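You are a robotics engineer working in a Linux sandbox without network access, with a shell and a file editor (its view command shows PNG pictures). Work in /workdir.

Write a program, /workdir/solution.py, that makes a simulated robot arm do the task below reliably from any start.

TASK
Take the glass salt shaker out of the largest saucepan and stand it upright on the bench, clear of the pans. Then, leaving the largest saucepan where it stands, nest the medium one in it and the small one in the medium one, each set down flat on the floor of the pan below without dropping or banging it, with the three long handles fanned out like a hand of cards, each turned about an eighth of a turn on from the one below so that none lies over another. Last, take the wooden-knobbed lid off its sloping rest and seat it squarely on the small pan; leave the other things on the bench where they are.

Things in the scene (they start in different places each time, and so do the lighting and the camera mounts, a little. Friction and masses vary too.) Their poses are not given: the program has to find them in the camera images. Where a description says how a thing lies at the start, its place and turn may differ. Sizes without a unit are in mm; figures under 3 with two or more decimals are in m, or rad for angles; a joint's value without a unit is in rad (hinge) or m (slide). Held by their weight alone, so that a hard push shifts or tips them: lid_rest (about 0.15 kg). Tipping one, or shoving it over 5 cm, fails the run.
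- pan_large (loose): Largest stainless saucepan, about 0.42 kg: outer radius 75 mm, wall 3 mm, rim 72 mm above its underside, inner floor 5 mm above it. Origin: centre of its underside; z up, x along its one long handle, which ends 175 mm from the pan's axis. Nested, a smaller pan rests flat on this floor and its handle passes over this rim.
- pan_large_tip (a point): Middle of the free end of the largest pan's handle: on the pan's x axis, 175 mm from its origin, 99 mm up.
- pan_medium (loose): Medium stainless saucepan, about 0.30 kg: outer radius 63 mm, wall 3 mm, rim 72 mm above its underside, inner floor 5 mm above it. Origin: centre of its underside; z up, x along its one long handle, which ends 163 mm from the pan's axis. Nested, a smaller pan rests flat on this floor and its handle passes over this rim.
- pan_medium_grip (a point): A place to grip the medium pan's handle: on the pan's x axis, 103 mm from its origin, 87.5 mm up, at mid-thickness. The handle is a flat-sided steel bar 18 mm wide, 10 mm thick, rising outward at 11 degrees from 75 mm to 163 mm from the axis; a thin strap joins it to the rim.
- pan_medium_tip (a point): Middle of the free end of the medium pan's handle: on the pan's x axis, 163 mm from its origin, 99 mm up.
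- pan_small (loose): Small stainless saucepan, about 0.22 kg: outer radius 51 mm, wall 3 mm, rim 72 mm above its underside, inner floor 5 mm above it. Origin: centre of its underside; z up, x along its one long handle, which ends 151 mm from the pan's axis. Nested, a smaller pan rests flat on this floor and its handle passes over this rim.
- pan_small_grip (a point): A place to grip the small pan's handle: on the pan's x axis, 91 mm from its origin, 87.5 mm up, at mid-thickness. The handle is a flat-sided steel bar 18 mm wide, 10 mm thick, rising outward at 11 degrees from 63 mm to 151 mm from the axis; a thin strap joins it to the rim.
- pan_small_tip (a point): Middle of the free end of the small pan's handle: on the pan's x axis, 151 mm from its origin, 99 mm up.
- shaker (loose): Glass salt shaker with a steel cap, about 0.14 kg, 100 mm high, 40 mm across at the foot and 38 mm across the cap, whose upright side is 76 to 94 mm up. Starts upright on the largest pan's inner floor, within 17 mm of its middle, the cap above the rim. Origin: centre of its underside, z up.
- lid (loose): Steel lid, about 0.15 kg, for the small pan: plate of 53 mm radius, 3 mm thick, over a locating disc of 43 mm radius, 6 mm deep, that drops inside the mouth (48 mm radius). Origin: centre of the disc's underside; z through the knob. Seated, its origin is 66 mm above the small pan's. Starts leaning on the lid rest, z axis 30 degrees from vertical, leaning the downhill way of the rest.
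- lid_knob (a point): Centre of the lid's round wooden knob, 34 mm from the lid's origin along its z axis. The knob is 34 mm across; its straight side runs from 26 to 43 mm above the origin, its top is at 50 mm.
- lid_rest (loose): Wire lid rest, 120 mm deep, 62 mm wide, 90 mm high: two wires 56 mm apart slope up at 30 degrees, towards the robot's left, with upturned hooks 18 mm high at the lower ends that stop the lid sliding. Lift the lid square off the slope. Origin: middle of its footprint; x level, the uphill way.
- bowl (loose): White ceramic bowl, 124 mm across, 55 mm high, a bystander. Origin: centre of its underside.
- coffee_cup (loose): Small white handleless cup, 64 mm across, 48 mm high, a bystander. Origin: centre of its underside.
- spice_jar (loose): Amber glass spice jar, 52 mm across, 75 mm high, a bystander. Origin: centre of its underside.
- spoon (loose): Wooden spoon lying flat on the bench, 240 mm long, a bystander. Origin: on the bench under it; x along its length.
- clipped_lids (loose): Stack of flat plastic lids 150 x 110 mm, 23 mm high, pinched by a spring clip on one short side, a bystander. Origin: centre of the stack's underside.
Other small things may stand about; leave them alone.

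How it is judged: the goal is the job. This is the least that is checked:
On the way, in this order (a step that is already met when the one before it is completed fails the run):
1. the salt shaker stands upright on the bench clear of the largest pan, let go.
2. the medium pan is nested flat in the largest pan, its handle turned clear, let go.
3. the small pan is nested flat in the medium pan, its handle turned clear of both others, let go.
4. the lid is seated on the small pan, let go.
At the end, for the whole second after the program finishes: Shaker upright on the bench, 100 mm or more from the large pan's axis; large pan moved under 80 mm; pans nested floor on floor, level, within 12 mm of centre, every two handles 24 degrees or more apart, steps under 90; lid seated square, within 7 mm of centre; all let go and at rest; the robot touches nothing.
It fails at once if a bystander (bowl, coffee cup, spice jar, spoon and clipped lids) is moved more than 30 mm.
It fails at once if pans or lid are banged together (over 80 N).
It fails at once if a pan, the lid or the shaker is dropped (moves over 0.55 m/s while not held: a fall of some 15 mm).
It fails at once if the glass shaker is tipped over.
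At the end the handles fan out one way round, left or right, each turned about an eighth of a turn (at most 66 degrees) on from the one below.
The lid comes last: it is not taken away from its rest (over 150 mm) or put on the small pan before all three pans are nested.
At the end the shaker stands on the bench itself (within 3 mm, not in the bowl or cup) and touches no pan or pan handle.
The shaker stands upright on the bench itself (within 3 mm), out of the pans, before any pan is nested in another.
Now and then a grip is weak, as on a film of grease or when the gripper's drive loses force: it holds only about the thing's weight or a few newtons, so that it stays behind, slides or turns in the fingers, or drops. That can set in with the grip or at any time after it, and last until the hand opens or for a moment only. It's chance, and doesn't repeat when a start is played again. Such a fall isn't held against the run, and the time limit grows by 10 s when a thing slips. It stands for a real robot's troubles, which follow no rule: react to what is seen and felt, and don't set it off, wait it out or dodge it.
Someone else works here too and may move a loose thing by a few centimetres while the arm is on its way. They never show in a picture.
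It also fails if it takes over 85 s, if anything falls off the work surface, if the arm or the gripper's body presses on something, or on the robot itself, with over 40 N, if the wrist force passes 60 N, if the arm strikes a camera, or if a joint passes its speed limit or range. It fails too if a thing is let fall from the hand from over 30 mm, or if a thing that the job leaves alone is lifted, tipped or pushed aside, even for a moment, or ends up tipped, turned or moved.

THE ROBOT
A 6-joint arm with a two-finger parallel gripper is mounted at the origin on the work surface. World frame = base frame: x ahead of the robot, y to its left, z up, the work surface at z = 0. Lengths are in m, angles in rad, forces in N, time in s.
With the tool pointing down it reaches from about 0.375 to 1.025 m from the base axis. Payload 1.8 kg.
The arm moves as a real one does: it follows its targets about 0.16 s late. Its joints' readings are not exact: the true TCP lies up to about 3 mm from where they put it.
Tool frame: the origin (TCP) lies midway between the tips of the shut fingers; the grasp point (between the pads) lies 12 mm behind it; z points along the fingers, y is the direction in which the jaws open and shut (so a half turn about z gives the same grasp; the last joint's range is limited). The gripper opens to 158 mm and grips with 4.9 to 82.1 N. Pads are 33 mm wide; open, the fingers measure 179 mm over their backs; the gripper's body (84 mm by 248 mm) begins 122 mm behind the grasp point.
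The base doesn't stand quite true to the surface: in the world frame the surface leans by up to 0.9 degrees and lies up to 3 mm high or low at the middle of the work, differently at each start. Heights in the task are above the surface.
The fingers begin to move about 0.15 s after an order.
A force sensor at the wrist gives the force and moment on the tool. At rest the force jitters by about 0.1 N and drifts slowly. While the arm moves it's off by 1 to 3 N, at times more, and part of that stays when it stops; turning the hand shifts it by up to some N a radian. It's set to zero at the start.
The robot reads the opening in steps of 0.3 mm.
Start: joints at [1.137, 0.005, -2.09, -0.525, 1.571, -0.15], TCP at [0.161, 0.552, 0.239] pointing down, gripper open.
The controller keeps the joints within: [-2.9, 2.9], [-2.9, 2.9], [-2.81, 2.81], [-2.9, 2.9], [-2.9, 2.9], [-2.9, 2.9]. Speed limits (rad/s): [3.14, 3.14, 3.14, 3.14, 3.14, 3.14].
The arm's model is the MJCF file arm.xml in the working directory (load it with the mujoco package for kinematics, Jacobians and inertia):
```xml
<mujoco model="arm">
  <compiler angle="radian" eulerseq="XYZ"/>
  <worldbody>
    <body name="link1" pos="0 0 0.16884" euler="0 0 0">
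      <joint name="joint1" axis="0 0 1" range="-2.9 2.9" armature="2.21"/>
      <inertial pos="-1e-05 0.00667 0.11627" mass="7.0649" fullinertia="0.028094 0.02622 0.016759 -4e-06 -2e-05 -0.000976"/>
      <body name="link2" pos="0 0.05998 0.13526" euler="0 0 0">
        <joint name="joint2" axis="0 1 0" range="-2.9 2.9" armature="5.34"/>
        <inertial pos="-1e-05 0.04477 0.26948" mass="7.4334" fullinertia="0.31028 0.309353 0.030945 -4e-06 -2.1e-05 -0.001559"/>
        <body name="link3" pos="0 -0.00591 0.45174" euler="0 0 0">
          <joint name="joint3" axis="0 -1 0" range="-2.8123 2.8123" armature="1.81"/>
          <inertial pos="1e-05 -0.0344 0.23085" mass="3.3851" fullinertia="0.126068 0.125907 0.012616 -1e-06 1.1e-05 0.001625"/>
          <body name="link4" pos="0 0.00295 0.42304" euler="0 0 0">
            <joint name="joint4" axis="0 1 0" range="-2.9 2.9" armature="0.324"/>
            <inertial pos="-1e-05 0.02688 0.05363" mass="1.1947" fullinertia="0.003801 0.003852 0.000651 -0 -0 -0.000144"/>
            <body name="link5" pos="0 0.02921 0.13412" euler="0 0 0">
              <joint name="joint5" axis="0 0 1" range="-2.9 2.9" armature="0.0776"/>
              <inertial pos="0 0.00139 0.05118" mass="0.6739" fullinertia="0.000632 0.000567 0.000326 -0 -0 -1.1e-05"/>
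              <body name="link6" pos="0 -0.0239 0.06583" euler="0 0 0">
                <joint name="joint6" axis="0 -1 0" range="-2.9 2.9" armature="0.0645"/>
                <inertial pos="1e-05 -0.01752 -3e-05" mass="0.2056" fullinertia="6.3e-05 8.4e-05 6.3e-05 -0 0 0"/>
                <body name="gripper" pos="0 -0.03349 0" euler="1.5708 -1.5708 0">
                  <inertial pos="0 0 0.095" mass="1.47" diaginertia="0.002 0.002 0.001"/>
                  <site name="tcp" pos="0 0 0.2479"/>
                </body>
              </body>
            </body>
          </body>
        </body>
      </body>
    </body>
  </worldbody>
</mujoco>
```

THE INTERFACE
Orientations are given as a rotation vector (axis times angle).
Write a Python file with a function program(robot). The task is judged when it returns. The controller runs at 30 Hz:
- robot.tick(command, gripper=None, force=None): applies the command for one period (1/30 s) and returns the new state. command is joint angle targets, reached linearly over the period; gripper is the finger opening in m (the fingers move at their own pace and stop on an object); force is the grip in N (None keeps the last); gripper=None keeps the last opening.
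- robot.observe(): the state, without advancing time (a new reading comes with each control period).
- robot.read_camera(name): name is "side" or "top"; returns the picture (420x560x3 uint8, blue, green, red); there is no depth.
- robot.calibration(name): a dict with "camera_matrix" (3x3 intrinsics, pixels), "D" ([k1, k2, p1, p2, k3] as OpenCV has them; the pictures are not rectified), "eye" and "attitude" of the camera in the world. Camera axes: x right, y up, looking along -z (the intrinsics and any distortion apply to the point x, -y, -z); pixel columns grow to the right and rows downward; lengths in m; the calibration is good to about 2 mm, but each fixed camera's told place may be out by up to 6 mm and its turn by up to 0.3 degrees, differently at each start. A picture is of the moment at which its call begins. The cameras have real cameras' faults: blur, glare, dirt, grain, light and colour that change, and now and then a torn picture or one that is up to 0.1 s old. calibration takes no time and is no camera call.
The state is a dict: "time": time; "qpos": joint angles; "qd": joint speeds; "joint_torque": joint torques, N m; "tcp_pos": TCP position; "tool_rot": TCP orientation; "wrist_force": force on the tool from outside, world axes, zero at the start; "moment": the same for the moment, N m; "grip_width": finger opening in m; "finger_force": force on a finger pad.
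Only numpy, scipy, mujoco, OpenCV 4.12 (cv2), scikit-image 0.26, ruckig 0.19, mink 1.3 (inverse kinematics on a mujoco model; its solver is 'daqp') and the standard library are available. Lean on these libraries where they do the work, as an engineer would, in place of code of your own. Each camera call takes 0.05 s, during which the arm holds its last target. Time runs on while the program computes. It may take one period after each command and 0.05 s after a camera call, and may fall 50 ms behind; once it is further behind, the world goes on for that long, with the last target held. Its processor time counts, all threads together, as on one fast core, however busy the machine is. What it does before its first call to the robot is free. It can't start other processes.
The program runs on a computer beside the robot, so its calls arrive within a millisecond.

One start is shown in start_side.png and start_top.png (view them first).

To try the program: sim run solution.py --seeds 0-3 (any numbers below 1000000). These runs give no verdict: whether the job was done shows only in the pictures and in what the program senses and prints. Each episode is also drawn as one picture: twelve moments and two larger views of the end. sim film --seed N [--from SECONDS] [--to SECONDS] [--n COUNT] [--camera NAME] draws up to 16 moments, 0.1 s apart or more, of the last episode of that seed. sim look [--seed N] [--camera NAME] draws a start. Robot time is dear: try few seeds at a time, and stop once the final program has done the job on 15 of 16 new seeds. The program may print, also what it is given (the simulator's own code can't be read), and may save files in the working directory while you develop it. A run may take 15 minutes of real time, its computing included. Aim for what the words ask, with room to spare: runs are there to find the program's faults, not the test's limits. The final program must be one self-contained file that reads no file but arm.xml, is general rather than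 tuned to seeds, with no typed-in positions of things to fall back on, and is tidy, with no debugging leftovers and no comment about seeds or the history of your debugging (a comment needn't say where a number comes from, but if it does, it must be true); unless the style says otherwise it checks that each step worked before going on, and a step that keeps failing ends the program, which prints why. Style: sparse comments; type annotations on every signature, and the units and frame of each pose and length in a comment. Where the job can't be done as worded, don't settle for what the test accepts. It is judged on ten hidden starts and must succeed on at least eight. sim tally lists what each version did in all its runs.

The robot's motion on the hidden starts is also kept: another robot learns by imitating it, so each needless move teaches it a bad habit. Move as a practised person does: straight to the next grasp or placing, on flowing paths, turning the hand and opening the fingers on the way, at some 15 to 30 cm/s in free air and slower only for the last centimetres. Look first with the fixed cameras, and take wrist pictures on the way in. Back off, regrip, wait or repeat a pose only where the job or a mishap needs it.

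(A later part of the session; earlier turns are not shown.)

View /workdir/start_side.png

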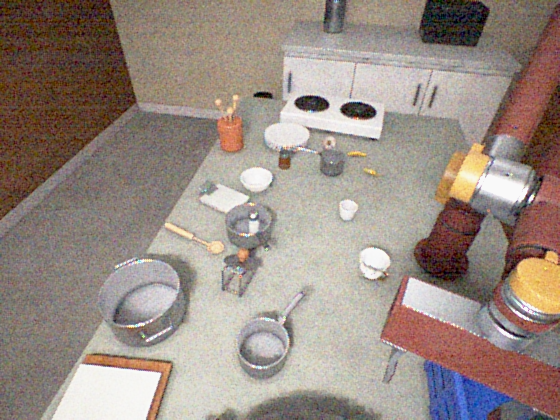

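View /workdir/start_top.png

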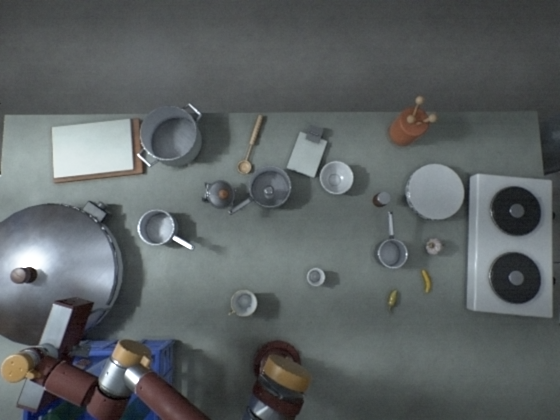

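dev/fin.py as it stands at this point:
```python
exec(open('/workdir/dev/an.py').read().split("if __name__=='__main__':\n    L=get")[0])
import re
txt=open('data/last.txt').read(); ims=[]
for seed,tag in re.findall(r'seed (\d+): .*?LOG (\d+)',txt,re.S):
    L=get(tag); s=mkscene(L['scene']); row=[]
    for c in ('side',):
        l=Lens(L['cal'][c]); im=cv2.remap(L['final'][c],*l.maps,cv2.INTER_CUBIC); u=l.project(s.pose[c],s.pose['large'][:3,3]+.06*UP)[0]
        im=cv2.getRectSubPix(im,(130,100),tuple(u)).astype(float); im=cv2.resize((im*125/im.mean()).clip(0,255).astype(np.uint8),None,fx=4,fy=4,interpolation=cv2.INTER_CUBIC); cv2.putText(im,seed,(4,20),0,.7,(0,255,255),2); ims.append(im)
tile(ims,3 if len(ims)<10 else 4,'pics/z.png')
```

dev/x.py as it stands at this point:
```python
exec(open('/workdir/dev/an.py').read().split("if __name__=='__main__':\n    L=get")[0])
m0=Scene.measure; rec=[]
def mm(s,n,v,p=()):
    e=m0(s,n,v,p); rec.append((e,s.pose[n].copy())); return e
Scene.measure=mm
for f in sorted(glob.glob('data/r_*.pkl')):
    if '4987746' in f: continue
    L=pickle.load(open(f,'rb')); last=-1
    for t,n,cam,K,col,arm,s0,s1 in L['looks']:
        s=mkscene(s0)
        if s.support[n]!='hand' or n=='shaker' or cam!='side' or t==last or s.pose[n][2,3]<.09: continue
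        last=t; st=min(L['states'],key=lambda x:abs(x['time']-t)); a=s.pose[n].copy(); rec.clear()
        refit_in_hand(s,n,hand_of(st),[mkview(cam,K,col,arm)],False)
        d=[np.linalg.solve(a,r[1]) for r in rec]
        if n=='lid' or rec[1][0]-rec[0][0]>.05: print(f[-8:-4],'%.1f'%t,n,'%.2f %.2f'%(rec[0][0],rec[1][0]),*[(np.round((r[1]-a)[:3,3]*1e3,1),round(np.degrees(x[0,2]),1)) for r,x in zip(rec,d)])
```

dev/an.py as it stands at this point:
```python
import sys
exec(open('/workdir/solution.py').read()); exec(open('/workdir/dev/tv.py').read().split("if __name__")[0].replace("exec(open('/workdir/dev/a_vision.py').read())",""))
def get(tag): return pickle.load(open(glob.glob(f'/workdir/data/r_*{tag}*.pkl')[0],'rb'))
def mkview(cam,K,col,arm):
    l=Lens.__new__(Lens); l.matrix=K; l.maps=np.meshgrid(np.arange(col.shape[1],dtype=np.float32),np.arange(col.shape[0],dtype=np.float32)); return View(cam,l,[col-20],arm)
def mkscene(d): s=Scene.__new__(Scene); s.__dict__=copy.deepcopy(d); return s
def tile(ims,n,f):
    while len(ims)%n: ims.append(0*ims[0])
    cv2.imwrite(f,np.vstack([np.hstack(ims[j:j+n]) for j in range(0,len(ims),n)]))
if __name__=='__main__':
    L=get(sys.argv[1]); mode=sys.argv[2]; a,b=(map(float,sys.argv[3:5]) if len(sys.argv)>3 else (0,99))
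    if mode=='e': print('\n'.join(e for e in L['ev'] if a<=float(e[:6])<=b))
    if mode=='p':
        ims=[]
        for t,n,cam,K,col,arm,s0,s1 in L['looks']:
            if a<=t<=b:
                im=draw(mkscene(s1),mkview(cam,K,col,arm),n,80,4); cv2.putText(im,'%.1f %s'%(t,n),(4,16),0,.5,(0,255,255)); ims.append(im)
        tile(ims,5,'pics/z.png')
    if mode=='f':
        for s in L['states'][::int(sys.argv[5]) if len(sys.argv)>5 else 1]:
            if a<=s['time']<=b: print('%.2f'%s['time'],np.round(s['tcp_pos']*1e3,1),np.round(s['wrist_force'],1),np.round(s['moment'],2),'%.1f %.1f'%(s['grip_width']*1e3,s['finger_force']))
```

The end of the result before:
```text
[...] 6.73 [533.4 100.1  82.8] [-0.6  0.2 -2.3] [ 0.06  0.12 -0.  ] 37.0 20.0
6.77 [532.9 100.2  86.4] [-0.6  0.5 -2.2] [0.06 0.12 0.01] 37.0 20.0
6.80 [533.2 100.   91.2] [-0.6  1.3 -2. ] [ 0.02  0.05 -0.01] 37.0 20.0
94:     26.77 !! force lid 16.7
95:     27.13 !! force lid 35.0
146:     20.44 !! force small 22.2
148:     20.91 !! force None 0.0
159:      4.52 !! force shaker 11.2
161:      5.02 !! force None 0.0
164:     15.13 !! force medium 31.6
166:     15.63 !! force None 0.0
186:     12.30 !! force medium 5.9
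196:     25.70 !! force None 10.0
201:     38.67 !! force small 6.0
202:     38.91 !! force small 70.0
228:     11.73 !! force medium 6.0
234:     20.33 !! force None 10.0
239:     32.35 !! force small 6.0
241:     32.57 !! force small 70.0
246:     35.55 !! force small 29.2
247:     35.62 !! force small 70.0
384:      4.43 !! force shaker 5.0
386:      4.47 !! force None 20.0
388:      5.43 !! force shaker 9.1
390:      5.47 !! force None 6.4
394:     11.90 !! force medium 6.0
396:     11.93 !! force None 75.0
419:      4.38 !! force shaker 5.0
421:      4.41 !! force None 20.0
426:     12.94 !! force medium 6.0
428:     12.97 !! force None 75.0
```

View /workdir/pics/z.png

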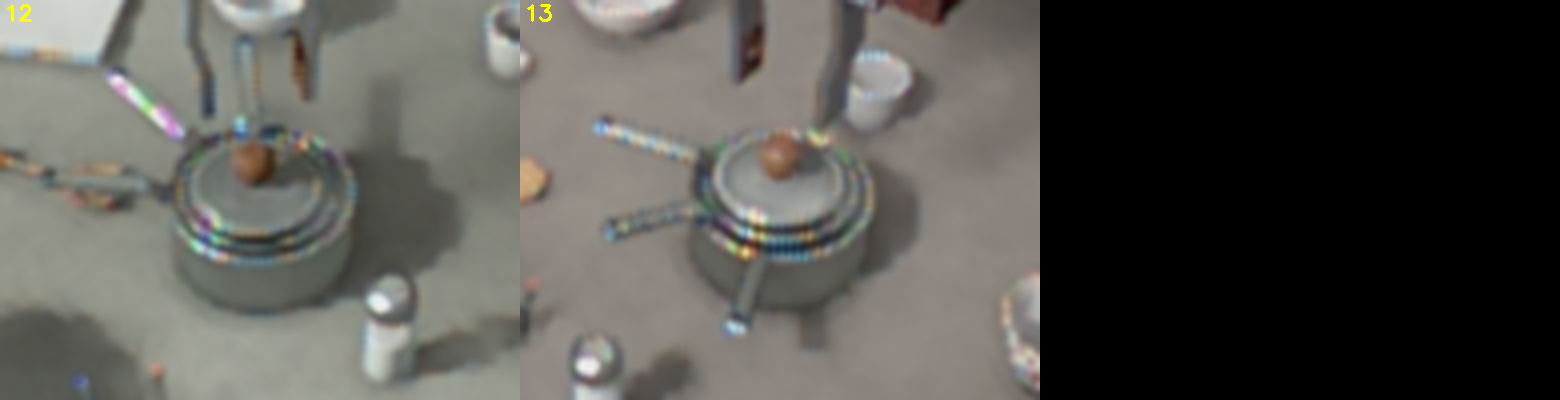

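```bash
cd /workdir && cat > /tmp/lint.py <<'E'
import ast,re,collections
src=open('/workdir/solution.py').read(); t=ast.parse(src); L=src.split('\n')
for n in ast.walk(t):
    if isinstance(n,ast.FunctionDef):
        a=n.args
        for x in a.args+a.kwonlyargs+[y for y in (a.vararg,a.kwarg) if y]:
            if x.annotation is None and x.arg!='self': print('noann',n.name,x.arg)
        if n.returns is None: print('noret',n.name)
        sig=L[n.lineno-1]
        if not ast.get_docstring(n) and '#' not in sig and re.search('Pose|Array|float',sig): print('nodoc',n.lineno,sig.strip())
c=collections.Counter(re.findall(r'[A-Za-z_]\w*',src))
print('once',[n.name for n in ast.walk(t) if isinstance(n,(ast.FunctionDef,ast.ClassDef)) and c[n.name]<2],[k for k in c if k.isupper() and c[k]<2])
print([a.asname or a.name for n in ast.walk(t) if isinstance(n,(ast.Import,ast.ImportFrom)) for a in n.names if c[a.asname or a.name]<2])
for i,l in enumerate(L):
    if len(l)>120: print('long',i+1,len(l))
E
python /tmp/lint.py; grep -n '#' solution.py | grep -v -- '-----'
```

```text
nodoc 66 def pose_of(position: Iterable[float] = (0, 0, 0), rotvec: Iterable[float] = (0, 0, 0)) -> Pose:
nodoc 81 def yaw_of(pose: Pose) -> float:
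nodoc 85 def wrap(angle: float) -> float:
nodoc 89 def heading(angle: Array | float) -> Array:
nodoc 98 def box(low: Iterable[float], high: Iterable[float]) -> Array:
nodoc 159 def ring(radius: float, height: float, count: int, **look: Any) -> Contour:
nodoc 163 def rods(ends: Iterable[tuple[Array, Array]], count: int, **look: Any) -> Contour:
nodoc 171 def tube(start: Array, end: Array, radius: float, count: int, **look: Any) -> Contour:
nodoc 175 def ball(centre: Array, radius: float, **look: Any) -> Contour:
nodoc 246 def sample(image: Array, pixels: Array) -> Array:
nodoc 251 def derivatives(image: Array, orders: Iterable[tuple[int, int]]) -> Array:
nodoc 491 def peaks(response: Array, count: int) -> list[tuple[int, int]]:
nodoc 713 def fan_plan(scene: Scene, side: int) -> dict[str, Pose]:
nodoc 811 def hand_of(state: dict) -> Pose:
nodoc 258 def __init__(self, camera: str, lens: Lens, pictures: list[Array], arm: list[Array]) -> None:
nodoc 309 def terms(self, *names: str) -> Array:
nodoc 312 def put(self, name: str, pose: Pose, sigmas: Iterable[float]) -> None:
nodoc 328 def linearise(self, names: tuple[str, ...], function: Callable[..., Array]) -> tuple[Array, Array]:
nodoc 417 def traced(self, name: str, view: View, pose: Pose, parts: Iterable[str]) -> list[tuple[Contour, Array, Array]]:
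nodoc 520 def level(view: View, share: float) -> float:
nodoc 589 def search(shifts: Array, turns: Array) -> tuple[Array, Array, Array]:
nodoc 594 def shift(move: Pose) -> None:
nodoc 726 def cost(side: int) -> float:
nodoc 796 def cost(aside: Array) -> float:
nodoc 818 def __init__(self, change: Array, length: float, speed: float, start: float) -> None:
nodoc 825 def time_left(self, now: float) -> float:
nodoc 828 def still_to_go(self, now: float) -> Array:
nodoc 854 def hand(self) -> Pose:
nodoc 857 def stance(self, hand: Pose, near_yaw: float) -> Array:
nodoc 862 def hand_at(self, stance: Array) -> Pose:
nodoc 871 def command(self, lead: float = 0.0) -> Array:
nodoc 886 def move_to_height(self, height: float, speed: float) -> None:
nodoc 893 def time_left(self) -> float:
nodoc 900 def tick(self, lead: float = 0.0) -> None:
nodoc 981 def tick(self, lead: float = 0.0) -> None:
nodoc 997 def run_until(self, time_left: float = 0.0) -> None:
nodoc 1001 def pause(self, duration: float) -> None:
nodoc 1014 def upward_force(self) -> float:
nodoc 1045 def destination(self, name: str) -> Pose:
nodoc 368 def residual(base: Pose, pose: Pose) -> Array:
nodoc 385 def residual(pose: Pose) -> Array:
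nodoc 471 def residual(eye: Pose, pose: Pose) -> Array:
nodoc 1093 def stance(standoff: float) -> Array:
nodoc 1203 def stance() -> Array:
nodoc 1246 def proud() -> float:
nodoc 1249 def creep(speed: float) -> None:
nodoc 1324 def setback(angle: float) -> float:
once ['program'] ['TCP', 'D', 'CV_32FC1', 'COLOR_BGR2GRAY', 'DIST_L2', 'SE3']
[]
long 282 123
long 653 123
long 680 123
long 729 121
long 1076 125
27:PAN_RADIUS = {"large": 0.075, "medium": 0.063, "small": 0.051}  # m, outer
29:RIM, FLOOR, LID_SEAT = 0.072, 0.005, 0.066  # m above a pan's underside
30:LID_LEAN = np.radians(30)  # rad from vertical, on the rest
31:LID_ON_REST = np.array([-0.008, 0.0, 0.055])  # m, rest frame; fitted to camera pictures
32:PAD_DEPTH = 0.012  # m from the TCP back to the grasp point
33:BELOW = {"shaker": "bench", "medium": "large", "small": "medium", "lid": "small"}  # in the job's order
34:GRIP_WIDTH = {"shaker": 0.038, "medium": 0.018, "small": 0.018, "lid": 0.034}  # m
35:GRIP_FORCE = {"shaker": 20.0, "medium": 75.0, "small": 70.0, "lid": 25.0}  # N
36:HANDLE_MOMENT = {"medium": 0.27, "small": 0.17}  # N m about the jaws' axis while a pan is held level
37:LIGHT_GRIP = 10.0  # N: carries a pan but lets it turn
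38:MOST_TILT = np.radians(33)  # of the hand, to level a thing that has turned in it
40:CLUTTER_HEIGHT = 0.08  # m, world: just above the tallest bystander
41:NEAREST_REACH = 0.385  # m from the base axis
42:PERIOD = 1 / 30  # s
73:REST_IN_LID = np.linalg.inv(pose_of(LID_ON_REST, (0, -LID_LEAN, 0)))  # the rest's pose in the lid's frame
151:    spread: float = 0.0  # m: the edge lies this far to the side, as the outline of a round body does
152:    line: float = 0.0  # +1 if it may show as a bright line, -1 as a dark one
154:    wooden: bool = False  # an edge in colour, not in brightness
155:    near_side: bool = False  # only the part that faces the camera shows
156:    exact: bool = True  # sharp enough to measure with, not only to recognise by
218:        # Camera frame: x right, y down, z ahead.
300:        self.support: dict[str, str] = {}  # "bench", "rest", "hand" or a pan
476:            # Lighting and camera shake shift, swell and stretch a thing's outline as a whole.
541:        # The bowl's rim is like a pan's, but it is white, tapers and has no handle.
602:    expected = evidence[here] + 0.3 * max(in_view[best] - in_view[here], 0)  # for what is hidden here
660:    # The fingers hide much of the lid, so that a wrong pose can fit it well.
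846:        self.pivot = np.zeros(3)  # m, hand frame
945:    hold: Pose  # the hand in the thing's frame
946:    opening: float  # m
947:    pick_yaw: float  # rad, world, unwrapped
948:    place_yaw: float  # rad, world, unwrapped
952:    TRAVEL, LIFT, DESCENT, CREEP = 0.27, 0.20, 0.12, 0.02  # m/s
953:    HEADROOM = 0.03  # m over the things on a track
961:        self.unchecked: str | None = None  # set down, and not yet seen to be there
962:        self.origin: dict[str, tuple[str, Pose]] = {}  # each thing's support and pose before it was picked up
964:        self.empty_moment = self.loaded_moment = 0.0  # N m about the jaws' axis
965:        self.shaker_place = np.zeros(3)  # m, world
979:    # ---- time and senses
1022:                self.tick(lead=0.025)  # the arm holds its target during the camera call
1043:    # ---- planning
1087:    # ---- picking up
1166:    # ---- carrying
1189:            # The picture may be up to three periods old.
1218:        # Ending straight down gets the joints' reversals, at which they stick, over with above the rim.
1240:    # ---- setting down
1261:            # Inside and on its far edge: a light grip lets it turn flat.
1277:        moment = moment - np.cross(-0.27 * UP, force)  # about the lid, 0.27 m below the sensor
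1293:    # ---- after a mishap
1322:        strut = np.hypot(span, rise)  # from the grip to the far edge of the pan's base
1339:        # Back first and down later: the arc on which the pan turns about its far edge.
1405:    # ---- the whole job
```

```bash
cd /workdir && sim tally | tail -6; cat > /tmp/df.py <<'E'
import sys,os; __name__='x'
exec(open('/workdir/dev/an.py').read())
ims=[]
for f in sorted(glob.glob('data/r_*.pkl'),key=os.path.getmtime)[-int(sys.argv[1]):][:int(sys.argv[2])]:
    L=pickle.load(open(f,'rb'))
    if 'first' not in L or 'final' not in L: continue
    a=L['first'][0][2]; l=Lens(L['cal']['top']); b=cv2.remap(L['final']['top'],*l.maps,cv2.INTER_LINEAR).astype(np.float32)+20
    ga,gb=(np.log(cv2.cvtColor(x,cv2.COLOR_BGR2GRAY)) for x in (a,b)); ga-=np.median(ga); gb-=np.median(gb)
    im=np.clip(128+130*np.dstack([ga,ga,gb]),0,255).astype(np.uint8)[40:400,20:540]; cv2.putText(im,f[7:12],(4,16),0,.5,(0,255,255)); ims.append(cv2.resize(im,None,fx=1.7,fy=1.7,interpolation=cv2.INTER_CUBIC))
tile(ims,2,'pics/z.png')
E
python /tmp/df.py 10 6
```

View /workdir/pics/z.png

```text
version 7, dev/t.py: 3 runs, on seeds 2,105,139; peak wrist force 9 N, highest fall 1 mm, largest shift of a thing to be left alone 4 mm
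version 8, dev/t.py: 2 runs, on seeds 10-11; peak wrist force 38 N, highest fall 7 mm, largest shift of a thing to be left alone 4 mm
version 9, dev/t.py: 4 runs, on seeds 200-203; peak wrist force 21 N, highest fall 3 mm, largest shift of a thing to be left alone 3 mm
version 10, dev/t.py: 4 runs, on seeds 200,204-206; peak wrist force 12 N, highest fall 0 mm, largest shift of a thing to be left alone 6 mm
version 11, dev/t.py: 2 runs, on seeds 12-13; peak wrist force 13 N, highest fall 1 mm, largest shift of a thing to be left alone 2 mm
The program as it stands hasn't run.
```

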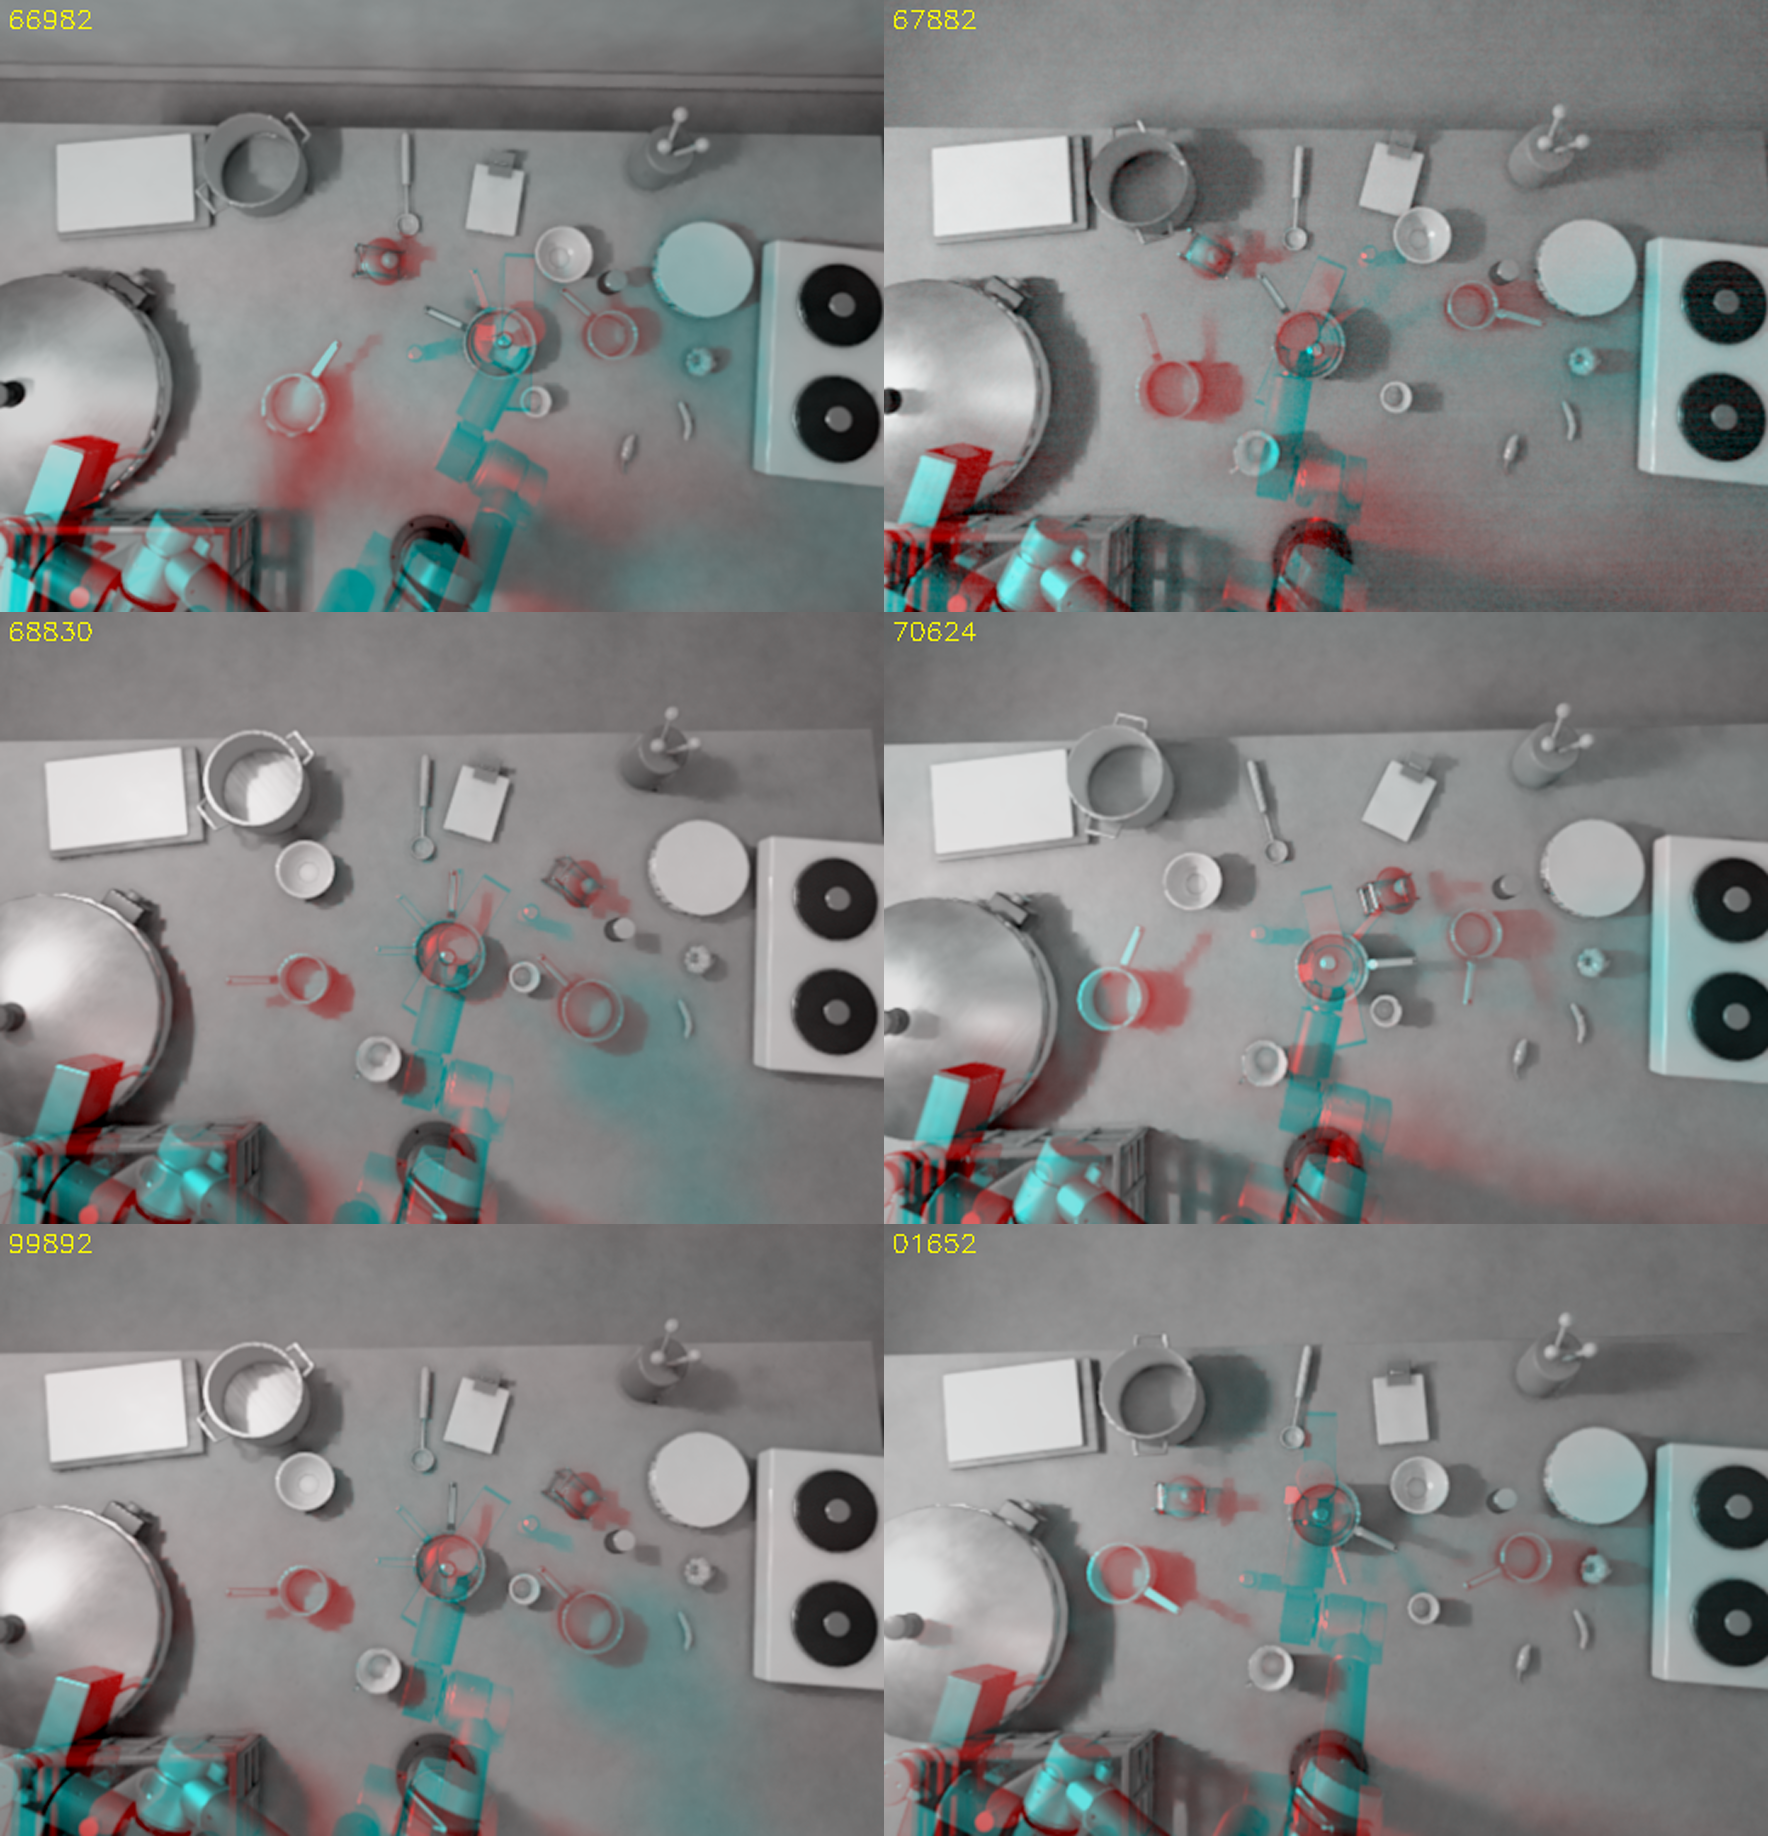

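```bash
cd /workdir && cat > /tmp/df2.py <<'E'
import sys,os; __name__='x'
exec(open('/workdir/dev/an.py').read())
ims=[]; np.set_printoptions(linewidth=200,suppress=True)
for f in sorted(glob.glob('data/r_*.pkl'),key=os.path.getmtime)[-10:]:
    L=pickle.load(open(f,'rb')); lk=[x for x in L['looks'] if x[1]=='lid' and x[7]['support']['lid']=='rest'][-1]; P=lk[7]['pose']; R=P['lid']@REST_IN_LID
    for k,c in enumerate(CAMERAS):
        a=L['first'][k][2]; l=Lens(L['cal'][c]); b=cv2.remap(L['final'][c],*l.maps,cv2.INTER_LINEAR).astype(np.float32)+20
        u,v=l.project(P[c],R[:3,3]+.04*UP)[0].astype(int); h=30 if k==0 else 45
        ims.append(np.vstack([cv2.resize(np.clip(x[v-h:v+h,u-h:u+h]*1.2-20,0,255).astype(np.uint8),(240,240),interpolation=cv2.INTER_CUBIC) for x in (a,b)]))
    t0=[float(e[:6]) for e in L['ev'] if '> grip lid' in e][0]; S=[s for s in L['states'] if t0+.2<s['time']<t0+1.5]
    print(f[7:12]); 
    for s in S[::3]: print('   %.2f'%(s['time']-t0),np.round(np.linalg.solve(P['lid'],hand_of(s))[:3,3]*1e3,1),np.round(R[:3,:3].T@(s['wrist_force']-S[0]['wrist_force']),1),'%.1f'%(s['grip_width']*1e3))
tile(ims,8,'pics/z.png')
E
python /tmp/df2.py | tail -90
```

View /workdir/pics/z.png

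```text
   0.90 [ 1.  -0.1 34.2] [-0.2 -0.4 -0.7] 33.4
   1.00 [ 2.8  2.  36.7] [ 1.6  0.7 -3.4] 33.4
   1.10 [ 2.4 -0.5 49. ] [-1.  -0.9 -0.9] 33.4
   1.20 [ 2.7 -1.2 60.2] [-1.  -0.5 -0.6] 33.4
   1.30 [ 6.9  0.5 68.5] [-0.   0.8 -1.4] 33.4
   1.40 [13.3  0.8 81.5] [-0.  -0.1 -0.9] 33.4
99892
   0.23 [-0.6  0.1 35.2] [0. 0. 0.] 60.2
   0.33 [ 0.1 -0.4 35.2] [-0.5 -0.1  0.2] 46.9
   0.43 [ 0.4 -0.2 34.8] [-0.3  0.5  2.2] 33.4
   0.53 [ 0.4 -0.2 34.8] [-0.7 -0.3  0. ] 33.4
   0.63 [ 0.4 -0.2 34.8] [-0.7 -0.5  0.2] 33.4
   0.73 [ 0.4 -0.2 34.8] [-0.8 -0.6  0.4] 33.4
   0.83 [ 0.4 -0.2 34.8] [-0.8 -0.5  0.4] 33.4
   0.93 [ 1.4  2.9 35. ] [ 1.  -0.2 -1.1] 33.4
   1.03 [ 2.5  5.8 40.4] [ 1.1  1.4 -2.9] 33.4
   1.13 [ 2.8  2.  53.4] [-0.3 -0.  -0.3] 33.4
   1.23 [ 4.3  1.1 63.2] [-1.   0.4 -2. ] 33.4
   1.33 [ 8.4  2.  72.6] [-0.6 -0.4 -2.3] 33.4
   1.43 [15.6  0.8 85.9] [-0.   0.4 -1. ] 33.4
01652
   0.23 [-0.9  1.4 33.3] [0. 0. 0.] 60.2
   0.33 [-0.2  0.3 33.5] [-0.  -0.2 -0.1] 46.9
   0.43 [ 0.2 -0.4 33.8] [-0.2  0.4  1.6] 33.4
   0.53 [ 0.1 -0.5 33.8] [-0.8  0.2  1.3] 33.4
   0.63 [ 0.2 -0.5 33.7] [-1.   0.4  1.8] 33.4
   0.73 [ 0.2 -0.5 33.7] [-0.9  0.3  1.6] 33.4
   0.83 [ 0.2 -0.5 33.7] [ 0.1 -1.  -0.5] 33.4
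   0.93 [ 0.8  1.8 36.1] [ 0.   1.3 -3.9] 33.4
   1.03 [ 2.8 -0.4 46.1] [ 0.5  0.1 -1.3] 33.4
   1.13 [ 3.6 -1.5 56.2] [-0.3 -0.8 -1.1] 33.4
   1.23 [ 4.1 -0.3 63.7] [-0.4 -0.1 -3.3] 33.4
   1.33 [ 8.   1.3 72.7] [-0.4 -0.8 -1.7] 33.4
   1.43 [13.6  3.9 83.1] [-0.1  0.4 -2.5] 33.4
01823
   0.23 [-0.2 -0.5 35. ] [0. 0. 0.] 60.2
   0.33 [-0.1 -0.7 35. ] [-0.2 -0.  -0.3] 46.9
   0.43 [ 0.2 -0.8 34.8] [-0.3 -0.2  0.9] 33.4
   0.53 [ 0.1 -0.9 34.9] [-0.2 -0.1  0.5] 33.4
   0.63 [ 0.1 -0.9 34.8] [-0.4 -0.   1.2] 33.4
   0.73 [ 0.1 -0.9 34.8] [-0.7 -0.4  1.3] 33.4
   0.83 [ 0.1 -0.9 34.8] [-0.7 -0.4  1.3] 33.4
   0.93 [ 1.5  2.6 34.6] [ 0.3  0.1 -2.5] 33.4
   1.03 [ 2.6  4.8 40.4] [ 1.3 -0.1 -2.8] 33.4
   1.13 [ 2.3  0.5 53.9] [-1.9 -1.1  0.1] 33.4
   1.23 [ 3.8  0.1 63.3] [-1.5  0.5 -1.5] 33.4
   1.33 [ 8.2  1.  72.7] [-0.8  0.2 -2.6] 33.4
   1.43 [15.2 -0.2 86.4] [-0.4 -0.8 -2.7] 33.4
02199
   0.20 [ 0.2  0.5 34.8] [0. 0. 0.] 64.0
   0.30 [ 0.  -0.2 35.2] [-0.2 -0.4  0.6] 51.6
   0.40 [ 0.2 -0.3 34.9] [-0.2 -0.9  0.9] 37.8
   0.50 [ 0.3 -0.4 35. ] [-0.3 -0.5  0.9] 33.4
   0.60 [ 0.3 -0.4 35. ] [-0.6 -0.6  1.1] 33.4
   0.70 [ 0.3 -0.4 35. ] [-0.6 -0.7  1.3] 33.4
   0.80 [ 0.3 -0.4 35. ] [-0.6 -0.8  1. ] 33.4
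   0.90 [ 0.8  0.2 34.9] [-1.2 -1.   0.1] 33.4
   1.00 [ 2.3  1.9 37.2] [ 0.7 -0.1 -3.3] 33.4
   1.10 [ 2.3 -0.1 48.6] [-0.1  0.3 -0.9] 33.4
   1.20 [ 2.5 -0.8 60.5] [-1.3  0.2 -0.5] 33.4
   1.30 [ 6.7  0.6 68.9] [-0.1 -0.2 -2.3] 33.4
   1.40 [13.2  0.9 81.8] [-0.5 -0.6 -2.1] 33.4
26943
   0.23 [ 0.2 -0.3 34.8] [0. 0. 0.] 60.2
   0.33 [ 0.3 -0.7 35. ] [-0.1  0.3 -0.1] 46.9
   0.43 [ 0.3 -0.3 34.7] [-0.6  1.8  1.8] 33.7
   0.53 [ 0.3 -0.3 34.7] [-0.3  0.5 -0.1] 33.7
   0.63 [ 0.3 -0.3 34.7] [-0.3  0.3  0. ] 34.2
   0.73 [ 0.3 -0.2 34.7] [-0.3  0.4  0.2] 34.2
   0.83 [ 0.3 -0.2 34.7] [-0.4  0.3  0.1] 34.2
   0.93 [ 1.2  2.6 34.8] [-0.6  0.5 -1.5] 34.2
   1.03 [ 2.6  4.6 40.7] [ 1.1  1.5 -3.8] 34.2
   1.13 [ 2.8  0.8 53.9] [-1.1  0.7 -1.4] 33.9
   1.23 [ 4.2  0.4 63.5] [ 0.6 -0.6 -2. ] 33.9
   1.33 [ 8.1  1.8 72.9] [ 0.   1.  -3.3] 33.9
   1.43 [15.   1.  86.6] [ 0.5 -0.9 -2. ] 33.9
27888
   0.20 [ 0.   0.7 35.3] [0. 0. 0.] 64.0
   0.30 [ 0.5  0.3 35.3] [-0.2 -0.2 -0. ] 51.6
   0.40 [ 0.5  0.3 35.1] [-0.2 -0.1  0.1] 37.8
   0.50 [ 0.5  0.1 35.2] [-0.4 -0.6  0.9] 33.4
   0.60 [ 0.5  0.1 35.1] [-0.8 -0.1  1.4] 33.9
   0.70 [ 0.5  0.1 35.1] [-1.2  0.1  1.9] 33.9
   0.80 [ 0.5  0.1 35.1] [-1.2  0.2  1.8] 33.9
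   0.90 [ 0.4  0.9 36.3] [ 0.6 -0.  -3.9] 33.9
   1.00 [ 2.3  1.7 43.8] [ 0.   0.8 -1.9] 33.9
   1.10 [ 2.5  1.1 53.7] [-1.4 -0.1 -1.9] 33.9
   1.20 [ 3.3  1.1 62.2] [-0.7 -0.4 -2.9] 33.9
   1.30 [ 6.2  1.4 71.1] [-1.6 -0.6 -2.3] 33.9
   1.40 [11.9  3.  82.9] [ 0.3  1.1 -0.9] 33.9
```

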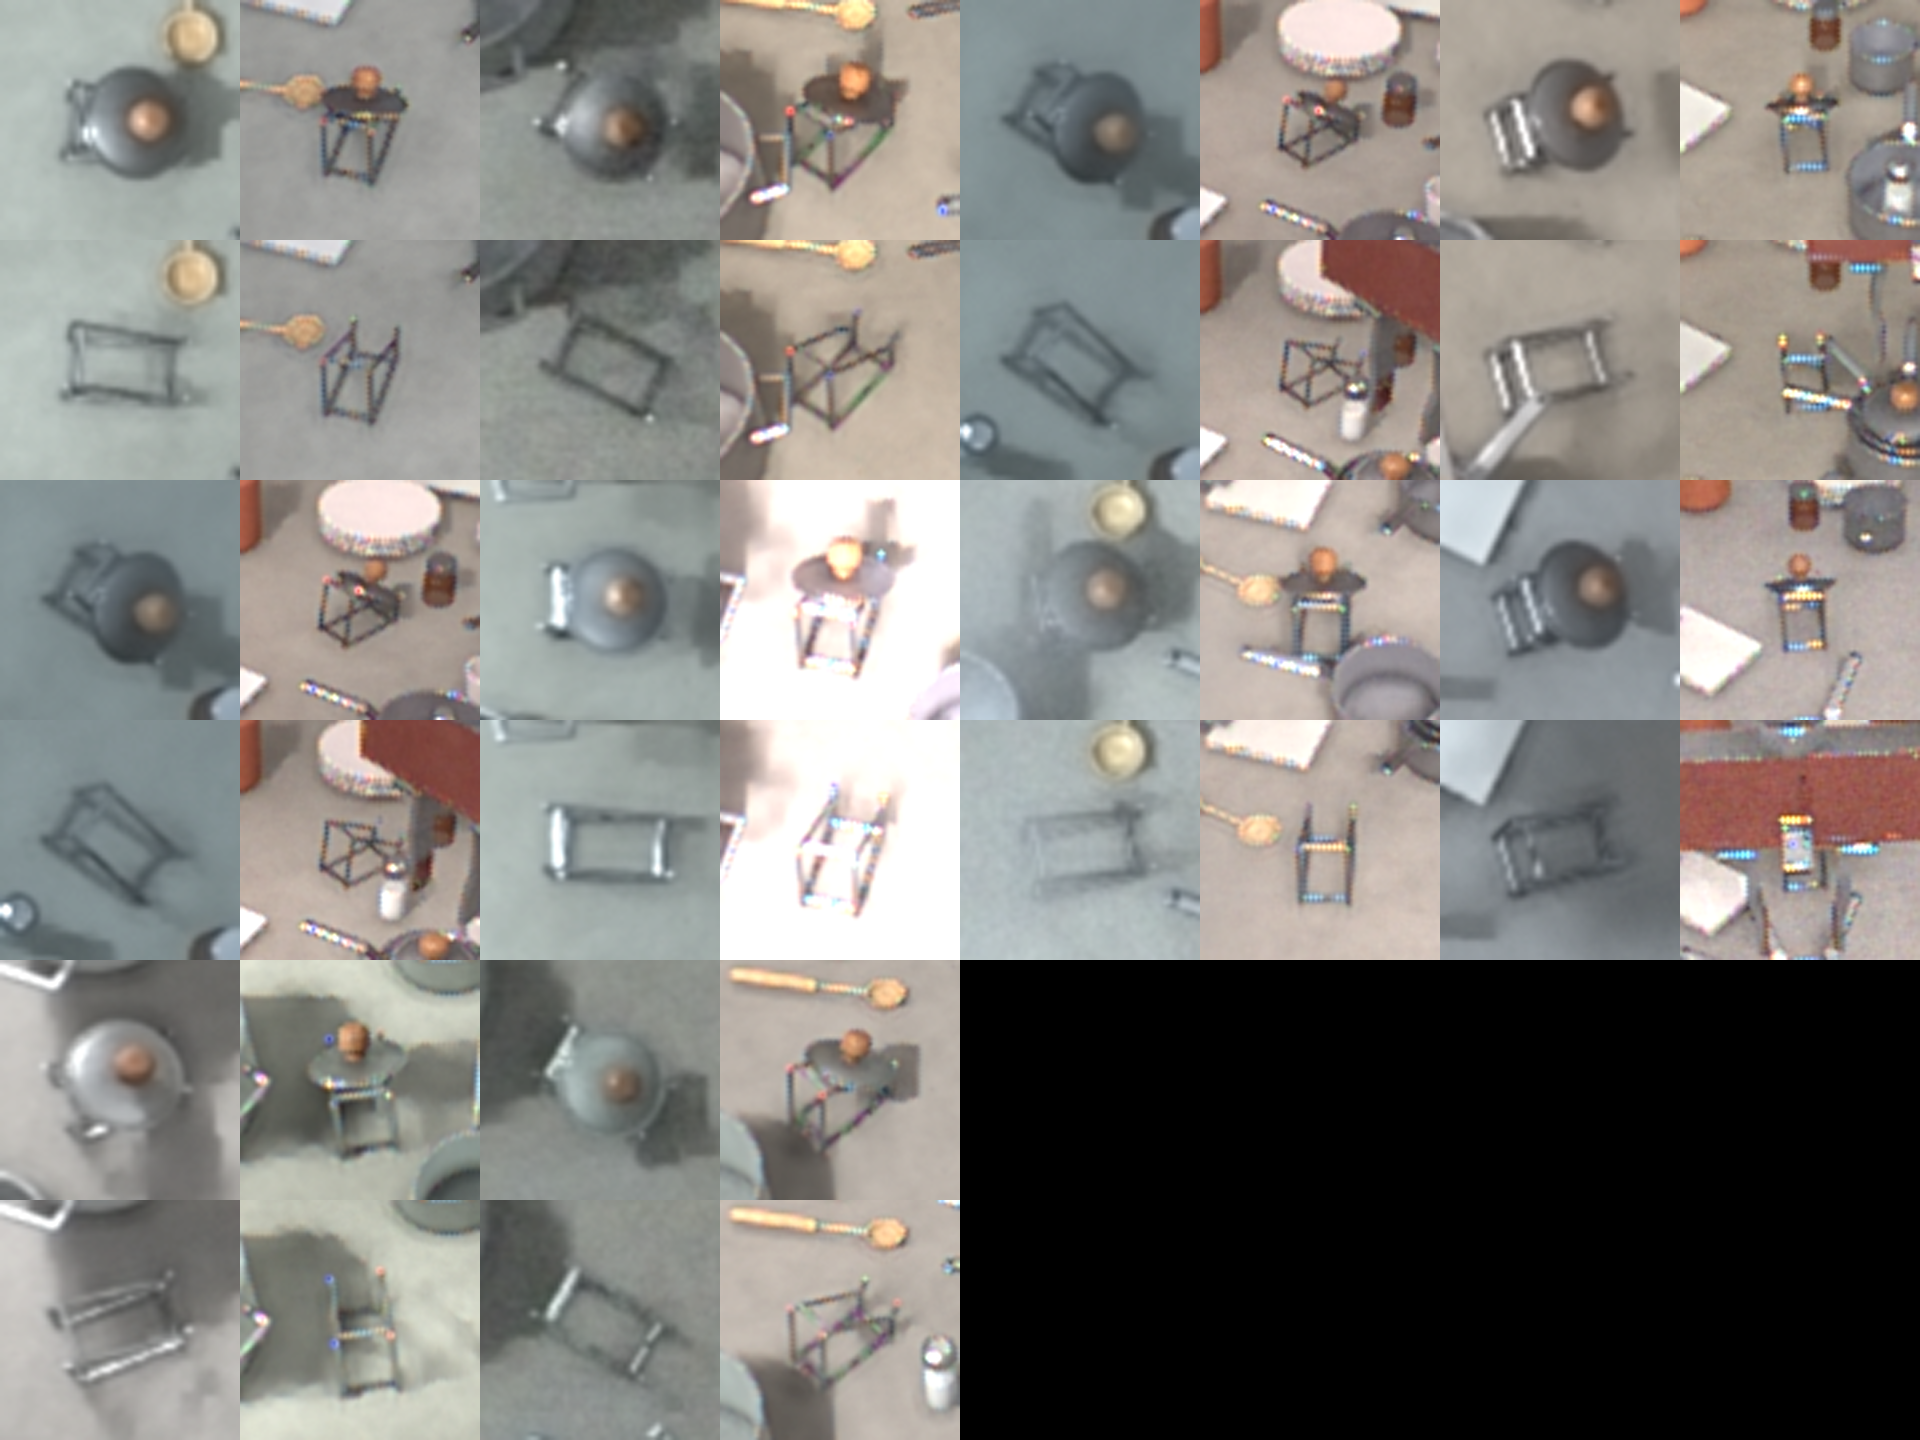

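```bash
cd /workdir && cat > /tmp/q4.py <<'E'
exec(open('/tmp/q3.py').read().split("ims=[]")[0])
import os
R={}
for f in sorted(glob.glob('data/r_*.pkl'),key=os.path.getmtime)[-int(sys.argv[1]):]:
    tag=f[7:19]; L=get(tag); t,q,tau,g,C=prep(tag); F=filt([.051,.055,.055],g,C,t); e=F-q
    for n in ('shaker','medium','small','lid'):
        t0=[float(x[:6]) for x in L['ev'] if '> grip '+n in x][-1]; i=np.searchsorted(t,t0+.5); c=np.array([s['cmd'] for s in L['states']])
        while np.abs(c[i+1]-c[i]).max()<2e-5: i+=1
        s=np.sign(c[i+8]-c[i]); P=np.array([x['tcp_pos'] for x in L['states'][i:i+16]]); r=P[0,:2]/np.linalg.norm(P[0,:2])
        R.setdefault(n,[]).append((e[i:i+18:2]*s*1e3,(c[i:i+18:2]-c[i])*s*1e3,((P-P[0])[:,:2]@r*1e3)[::2],(P-P[0])[::2,2]*1e3))
np.set_printoptions(precision=1)
for n,v in R.items():
    print(n); print(np.c_[np.median([x[0] for x in v],0),np.median([x[1] for x in v],0)]); print(' j3 peak',np.array([x[0][:,2].max() for x in v]),'j2',np.array([x[0][:,1].max() for x in v])); print(' radial',np.array([x[2][np.abs(x[2][:6]).argmax()] for x in v]))
E
python /tmp/q4.py 10
```

```text
shaker
[[  0.1  -0.9  -0.8   0.3   0.   -0.    0.    0.    0.    0.    0.    0. ]
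 [  0.   -0.8  -0.8   0.8  -0.1  -0.    0.    3.5   0.8   4.2   0.    0. ]
 [  0.   -0.   -0.6   1.6  -0.1  -0.    0.   13.4   3.   16.4   0.    0. ]
 [ -0.1   3.5   0.2   5.4  -0.2  -0.    0.   33.5   7.8  41.3   0.    0. ]
 [ -0.6   6.    3.1   5.    0.4  -0.    0.   63.4  15.8  79.2   0.    0. ]
 [ -0.2   6.    7.2   0.6  -0.3  -0.    0.   99.3  26.7 126.    0.    0. ]
 [ -0.5   5.2   8.5  -0.5   0.2  -0.    0.  136.7  40.  176.7   0.    0. ]
 [ -0.3   4.1   7.7   0.8  -0.1  -0.    0.  172.5  54.7 227.1   0.    0. ]
 [ -0.3   3.1   7.4   1.4  -0.   -0.    0.  206.   70.5 276.6   0.    0. ]]
 j3 peak [8.6 8.8 8.7 8.9 8.7 8.3 8.5 8.4 6.4 7.7] j2 [5.9 5.8 6.4 6.  6.3 6.2 6.1 6.6 5.6 5.3]
 radial [-6.9 -7.5 -7.3 -7.9 -7.4 -6.  -6.4 -6.1 -4.6 -4.5]
medium
[[ -0.   -0.9  -0.6   0.3   0.1   0.5   0.    0.    0.    0.    0.    0. ]
 [  0.1  -0.8  -0.7   0.3   0.1   0.5   0.    2.9   0.6   3.5   0.    0. ]
 [  0.2  -0.1  -0.5   1.    0.1   0.5   0.   11.3   2.4  13.6   0.    0. ]
 [  0.1   3.    0.1   4.7   0.    0.5   0.   28.1   6.3  34.3   0.    0. ]
 [ -0.3   6.    2.4   5.8   0.6   0.3   0.   53.5  12.7  66.1   0.    0. ]
 [ -0.2   6.4   6.7   0.6   1.5   0.3   0.   84.1  21.7 105.6   0.    0. ]
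 [  0.1   5.8   9.2  -1.3   1.3   0.4   0.  116.4  32.7 148.7   0.    0. ]
 [ -0.    4.4   8.5   0.1   1.4   0.3   0.  147.6  45.  192.2   0.    0. ]
 [  0.    3.3   7.7   1.3   1.2   0.3   0.  177.4  58.4 235.3   0.    0. ]]
 j3 peak [10.   9.2  9.7  8.6  9.7  9.5  8.5  9.2  8.1  8.8] j2 [6.1 6.7 6.5 6.6 6.4 6.  7.  6.4 6.4 5.1]
 radial [-7.4 -6.9 -6.9 -5.6 -6.9 -6.3 -5.2 -6.  -5.4 -5.6]
small
[[  0.2  -0.8  -0.6   0.2  -0.1  -0.2   0.    0.    0.    0.    0.    0. ]
 [  0.   -0.8  -0.6   0.4  -0.2  -0.2   0.    2.6   0.5   3.1   0.    0. ]
 [ -0.   -0.2  -0.5   1.2  -0.2  -0.2   0.   10.    2.2  12.1   0.    0. ]
 [ -0.    2.5   0.2   4.4  -0.3  -0.2   0.   24.9   5.7  30.5   0.    0. ]
 [ -0.5   6.    2.    5.9  -0.5  -0.4   0.   47.4  11.5  58.8   0.    0. ]
 [ -0.4   6.4   6.4   0.7  -0.4  -0.2   0.   74.7  19.7  94.1   0.    0. ]
 [ -0.1   5.7   9.   -1.7  -0.6  -0.2   0.  103.6  29.7 132.9   0.    0. ]
 [ -0.4   4.4   8.1  -0.4  -0.4  -0.3   0.  131.7  40.9 172.2   0.    0. ]
 [ -0.3   3.2   7.1   0.9  -0.4  -0.3   0.  158.6  53.2 211.3   0.    0. ]]
 j3 peak [8.5 8.5 9.  9.4 8.9 9.1 9.2 8.9 9.1 8.7] j2 [6.6 6.8 6.3 6.1 6.3 6.1 6.  6.5 6.5 6.7]
 radial [-5.3 -5.4 -6.3 -6.6 -6.2 -6.  -6.6 -5.1 -5.9 -5.5]
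lid
[[-0.2 -0.7 -0.6  0.1  0.1 -0.1  0.   0.   0.   0.   0.   0. ]
 [-0.1 -0.7 -0.5  0.3  0.1 -0.1  0.1  0.3  0.1  0.5  0.   0.2]
 [-0.2 -0.6 -0.5  0.5  0.2 -0.1  1.2  2.6  1.2  4.2  0.2  1.3]
 [ 0.1  0.   0.   1.4  0.2  0.2  3.8  8.6  3.8 13.7  0.8  4.3]
 [ 1.2  2.3  0.9  4.9  0.5  1.4  7.8 17.5  7.8 28.1  1.5  8.9]
 [ 3.2  5.5  2.7  6.5  1.7  2.3 12.3 27.3 12.2 44.3  2.4 13.9]
 [ 5.9  5.8  6.   2.3  0.3  1.5 16.4 36.5 15.8 59.6  3.3 18.6]
 [ 5.8  5.1  5.8  0.3  0.8  1.1 19.3 45.  18.7 73.   3.8 21.8]
 [ 4.6  2.9  3.6  1.3  0.9  0.8 20.4 54.2 21.5 86.7  4.1 23.1]]
 j3 peak [5.9 3.8 7.  6.3 7.  4.1 7.1 5.9 6.5 3.1] j2 [6.  6.5 5.8 6.5 5.8 6.4 5.9 6.6 6.  6.7]
 radial [-1.7 -1.1 -1.2 -1.  -1.3 -1.5 -1.5 -0.8 -1.1 -1.1]
```

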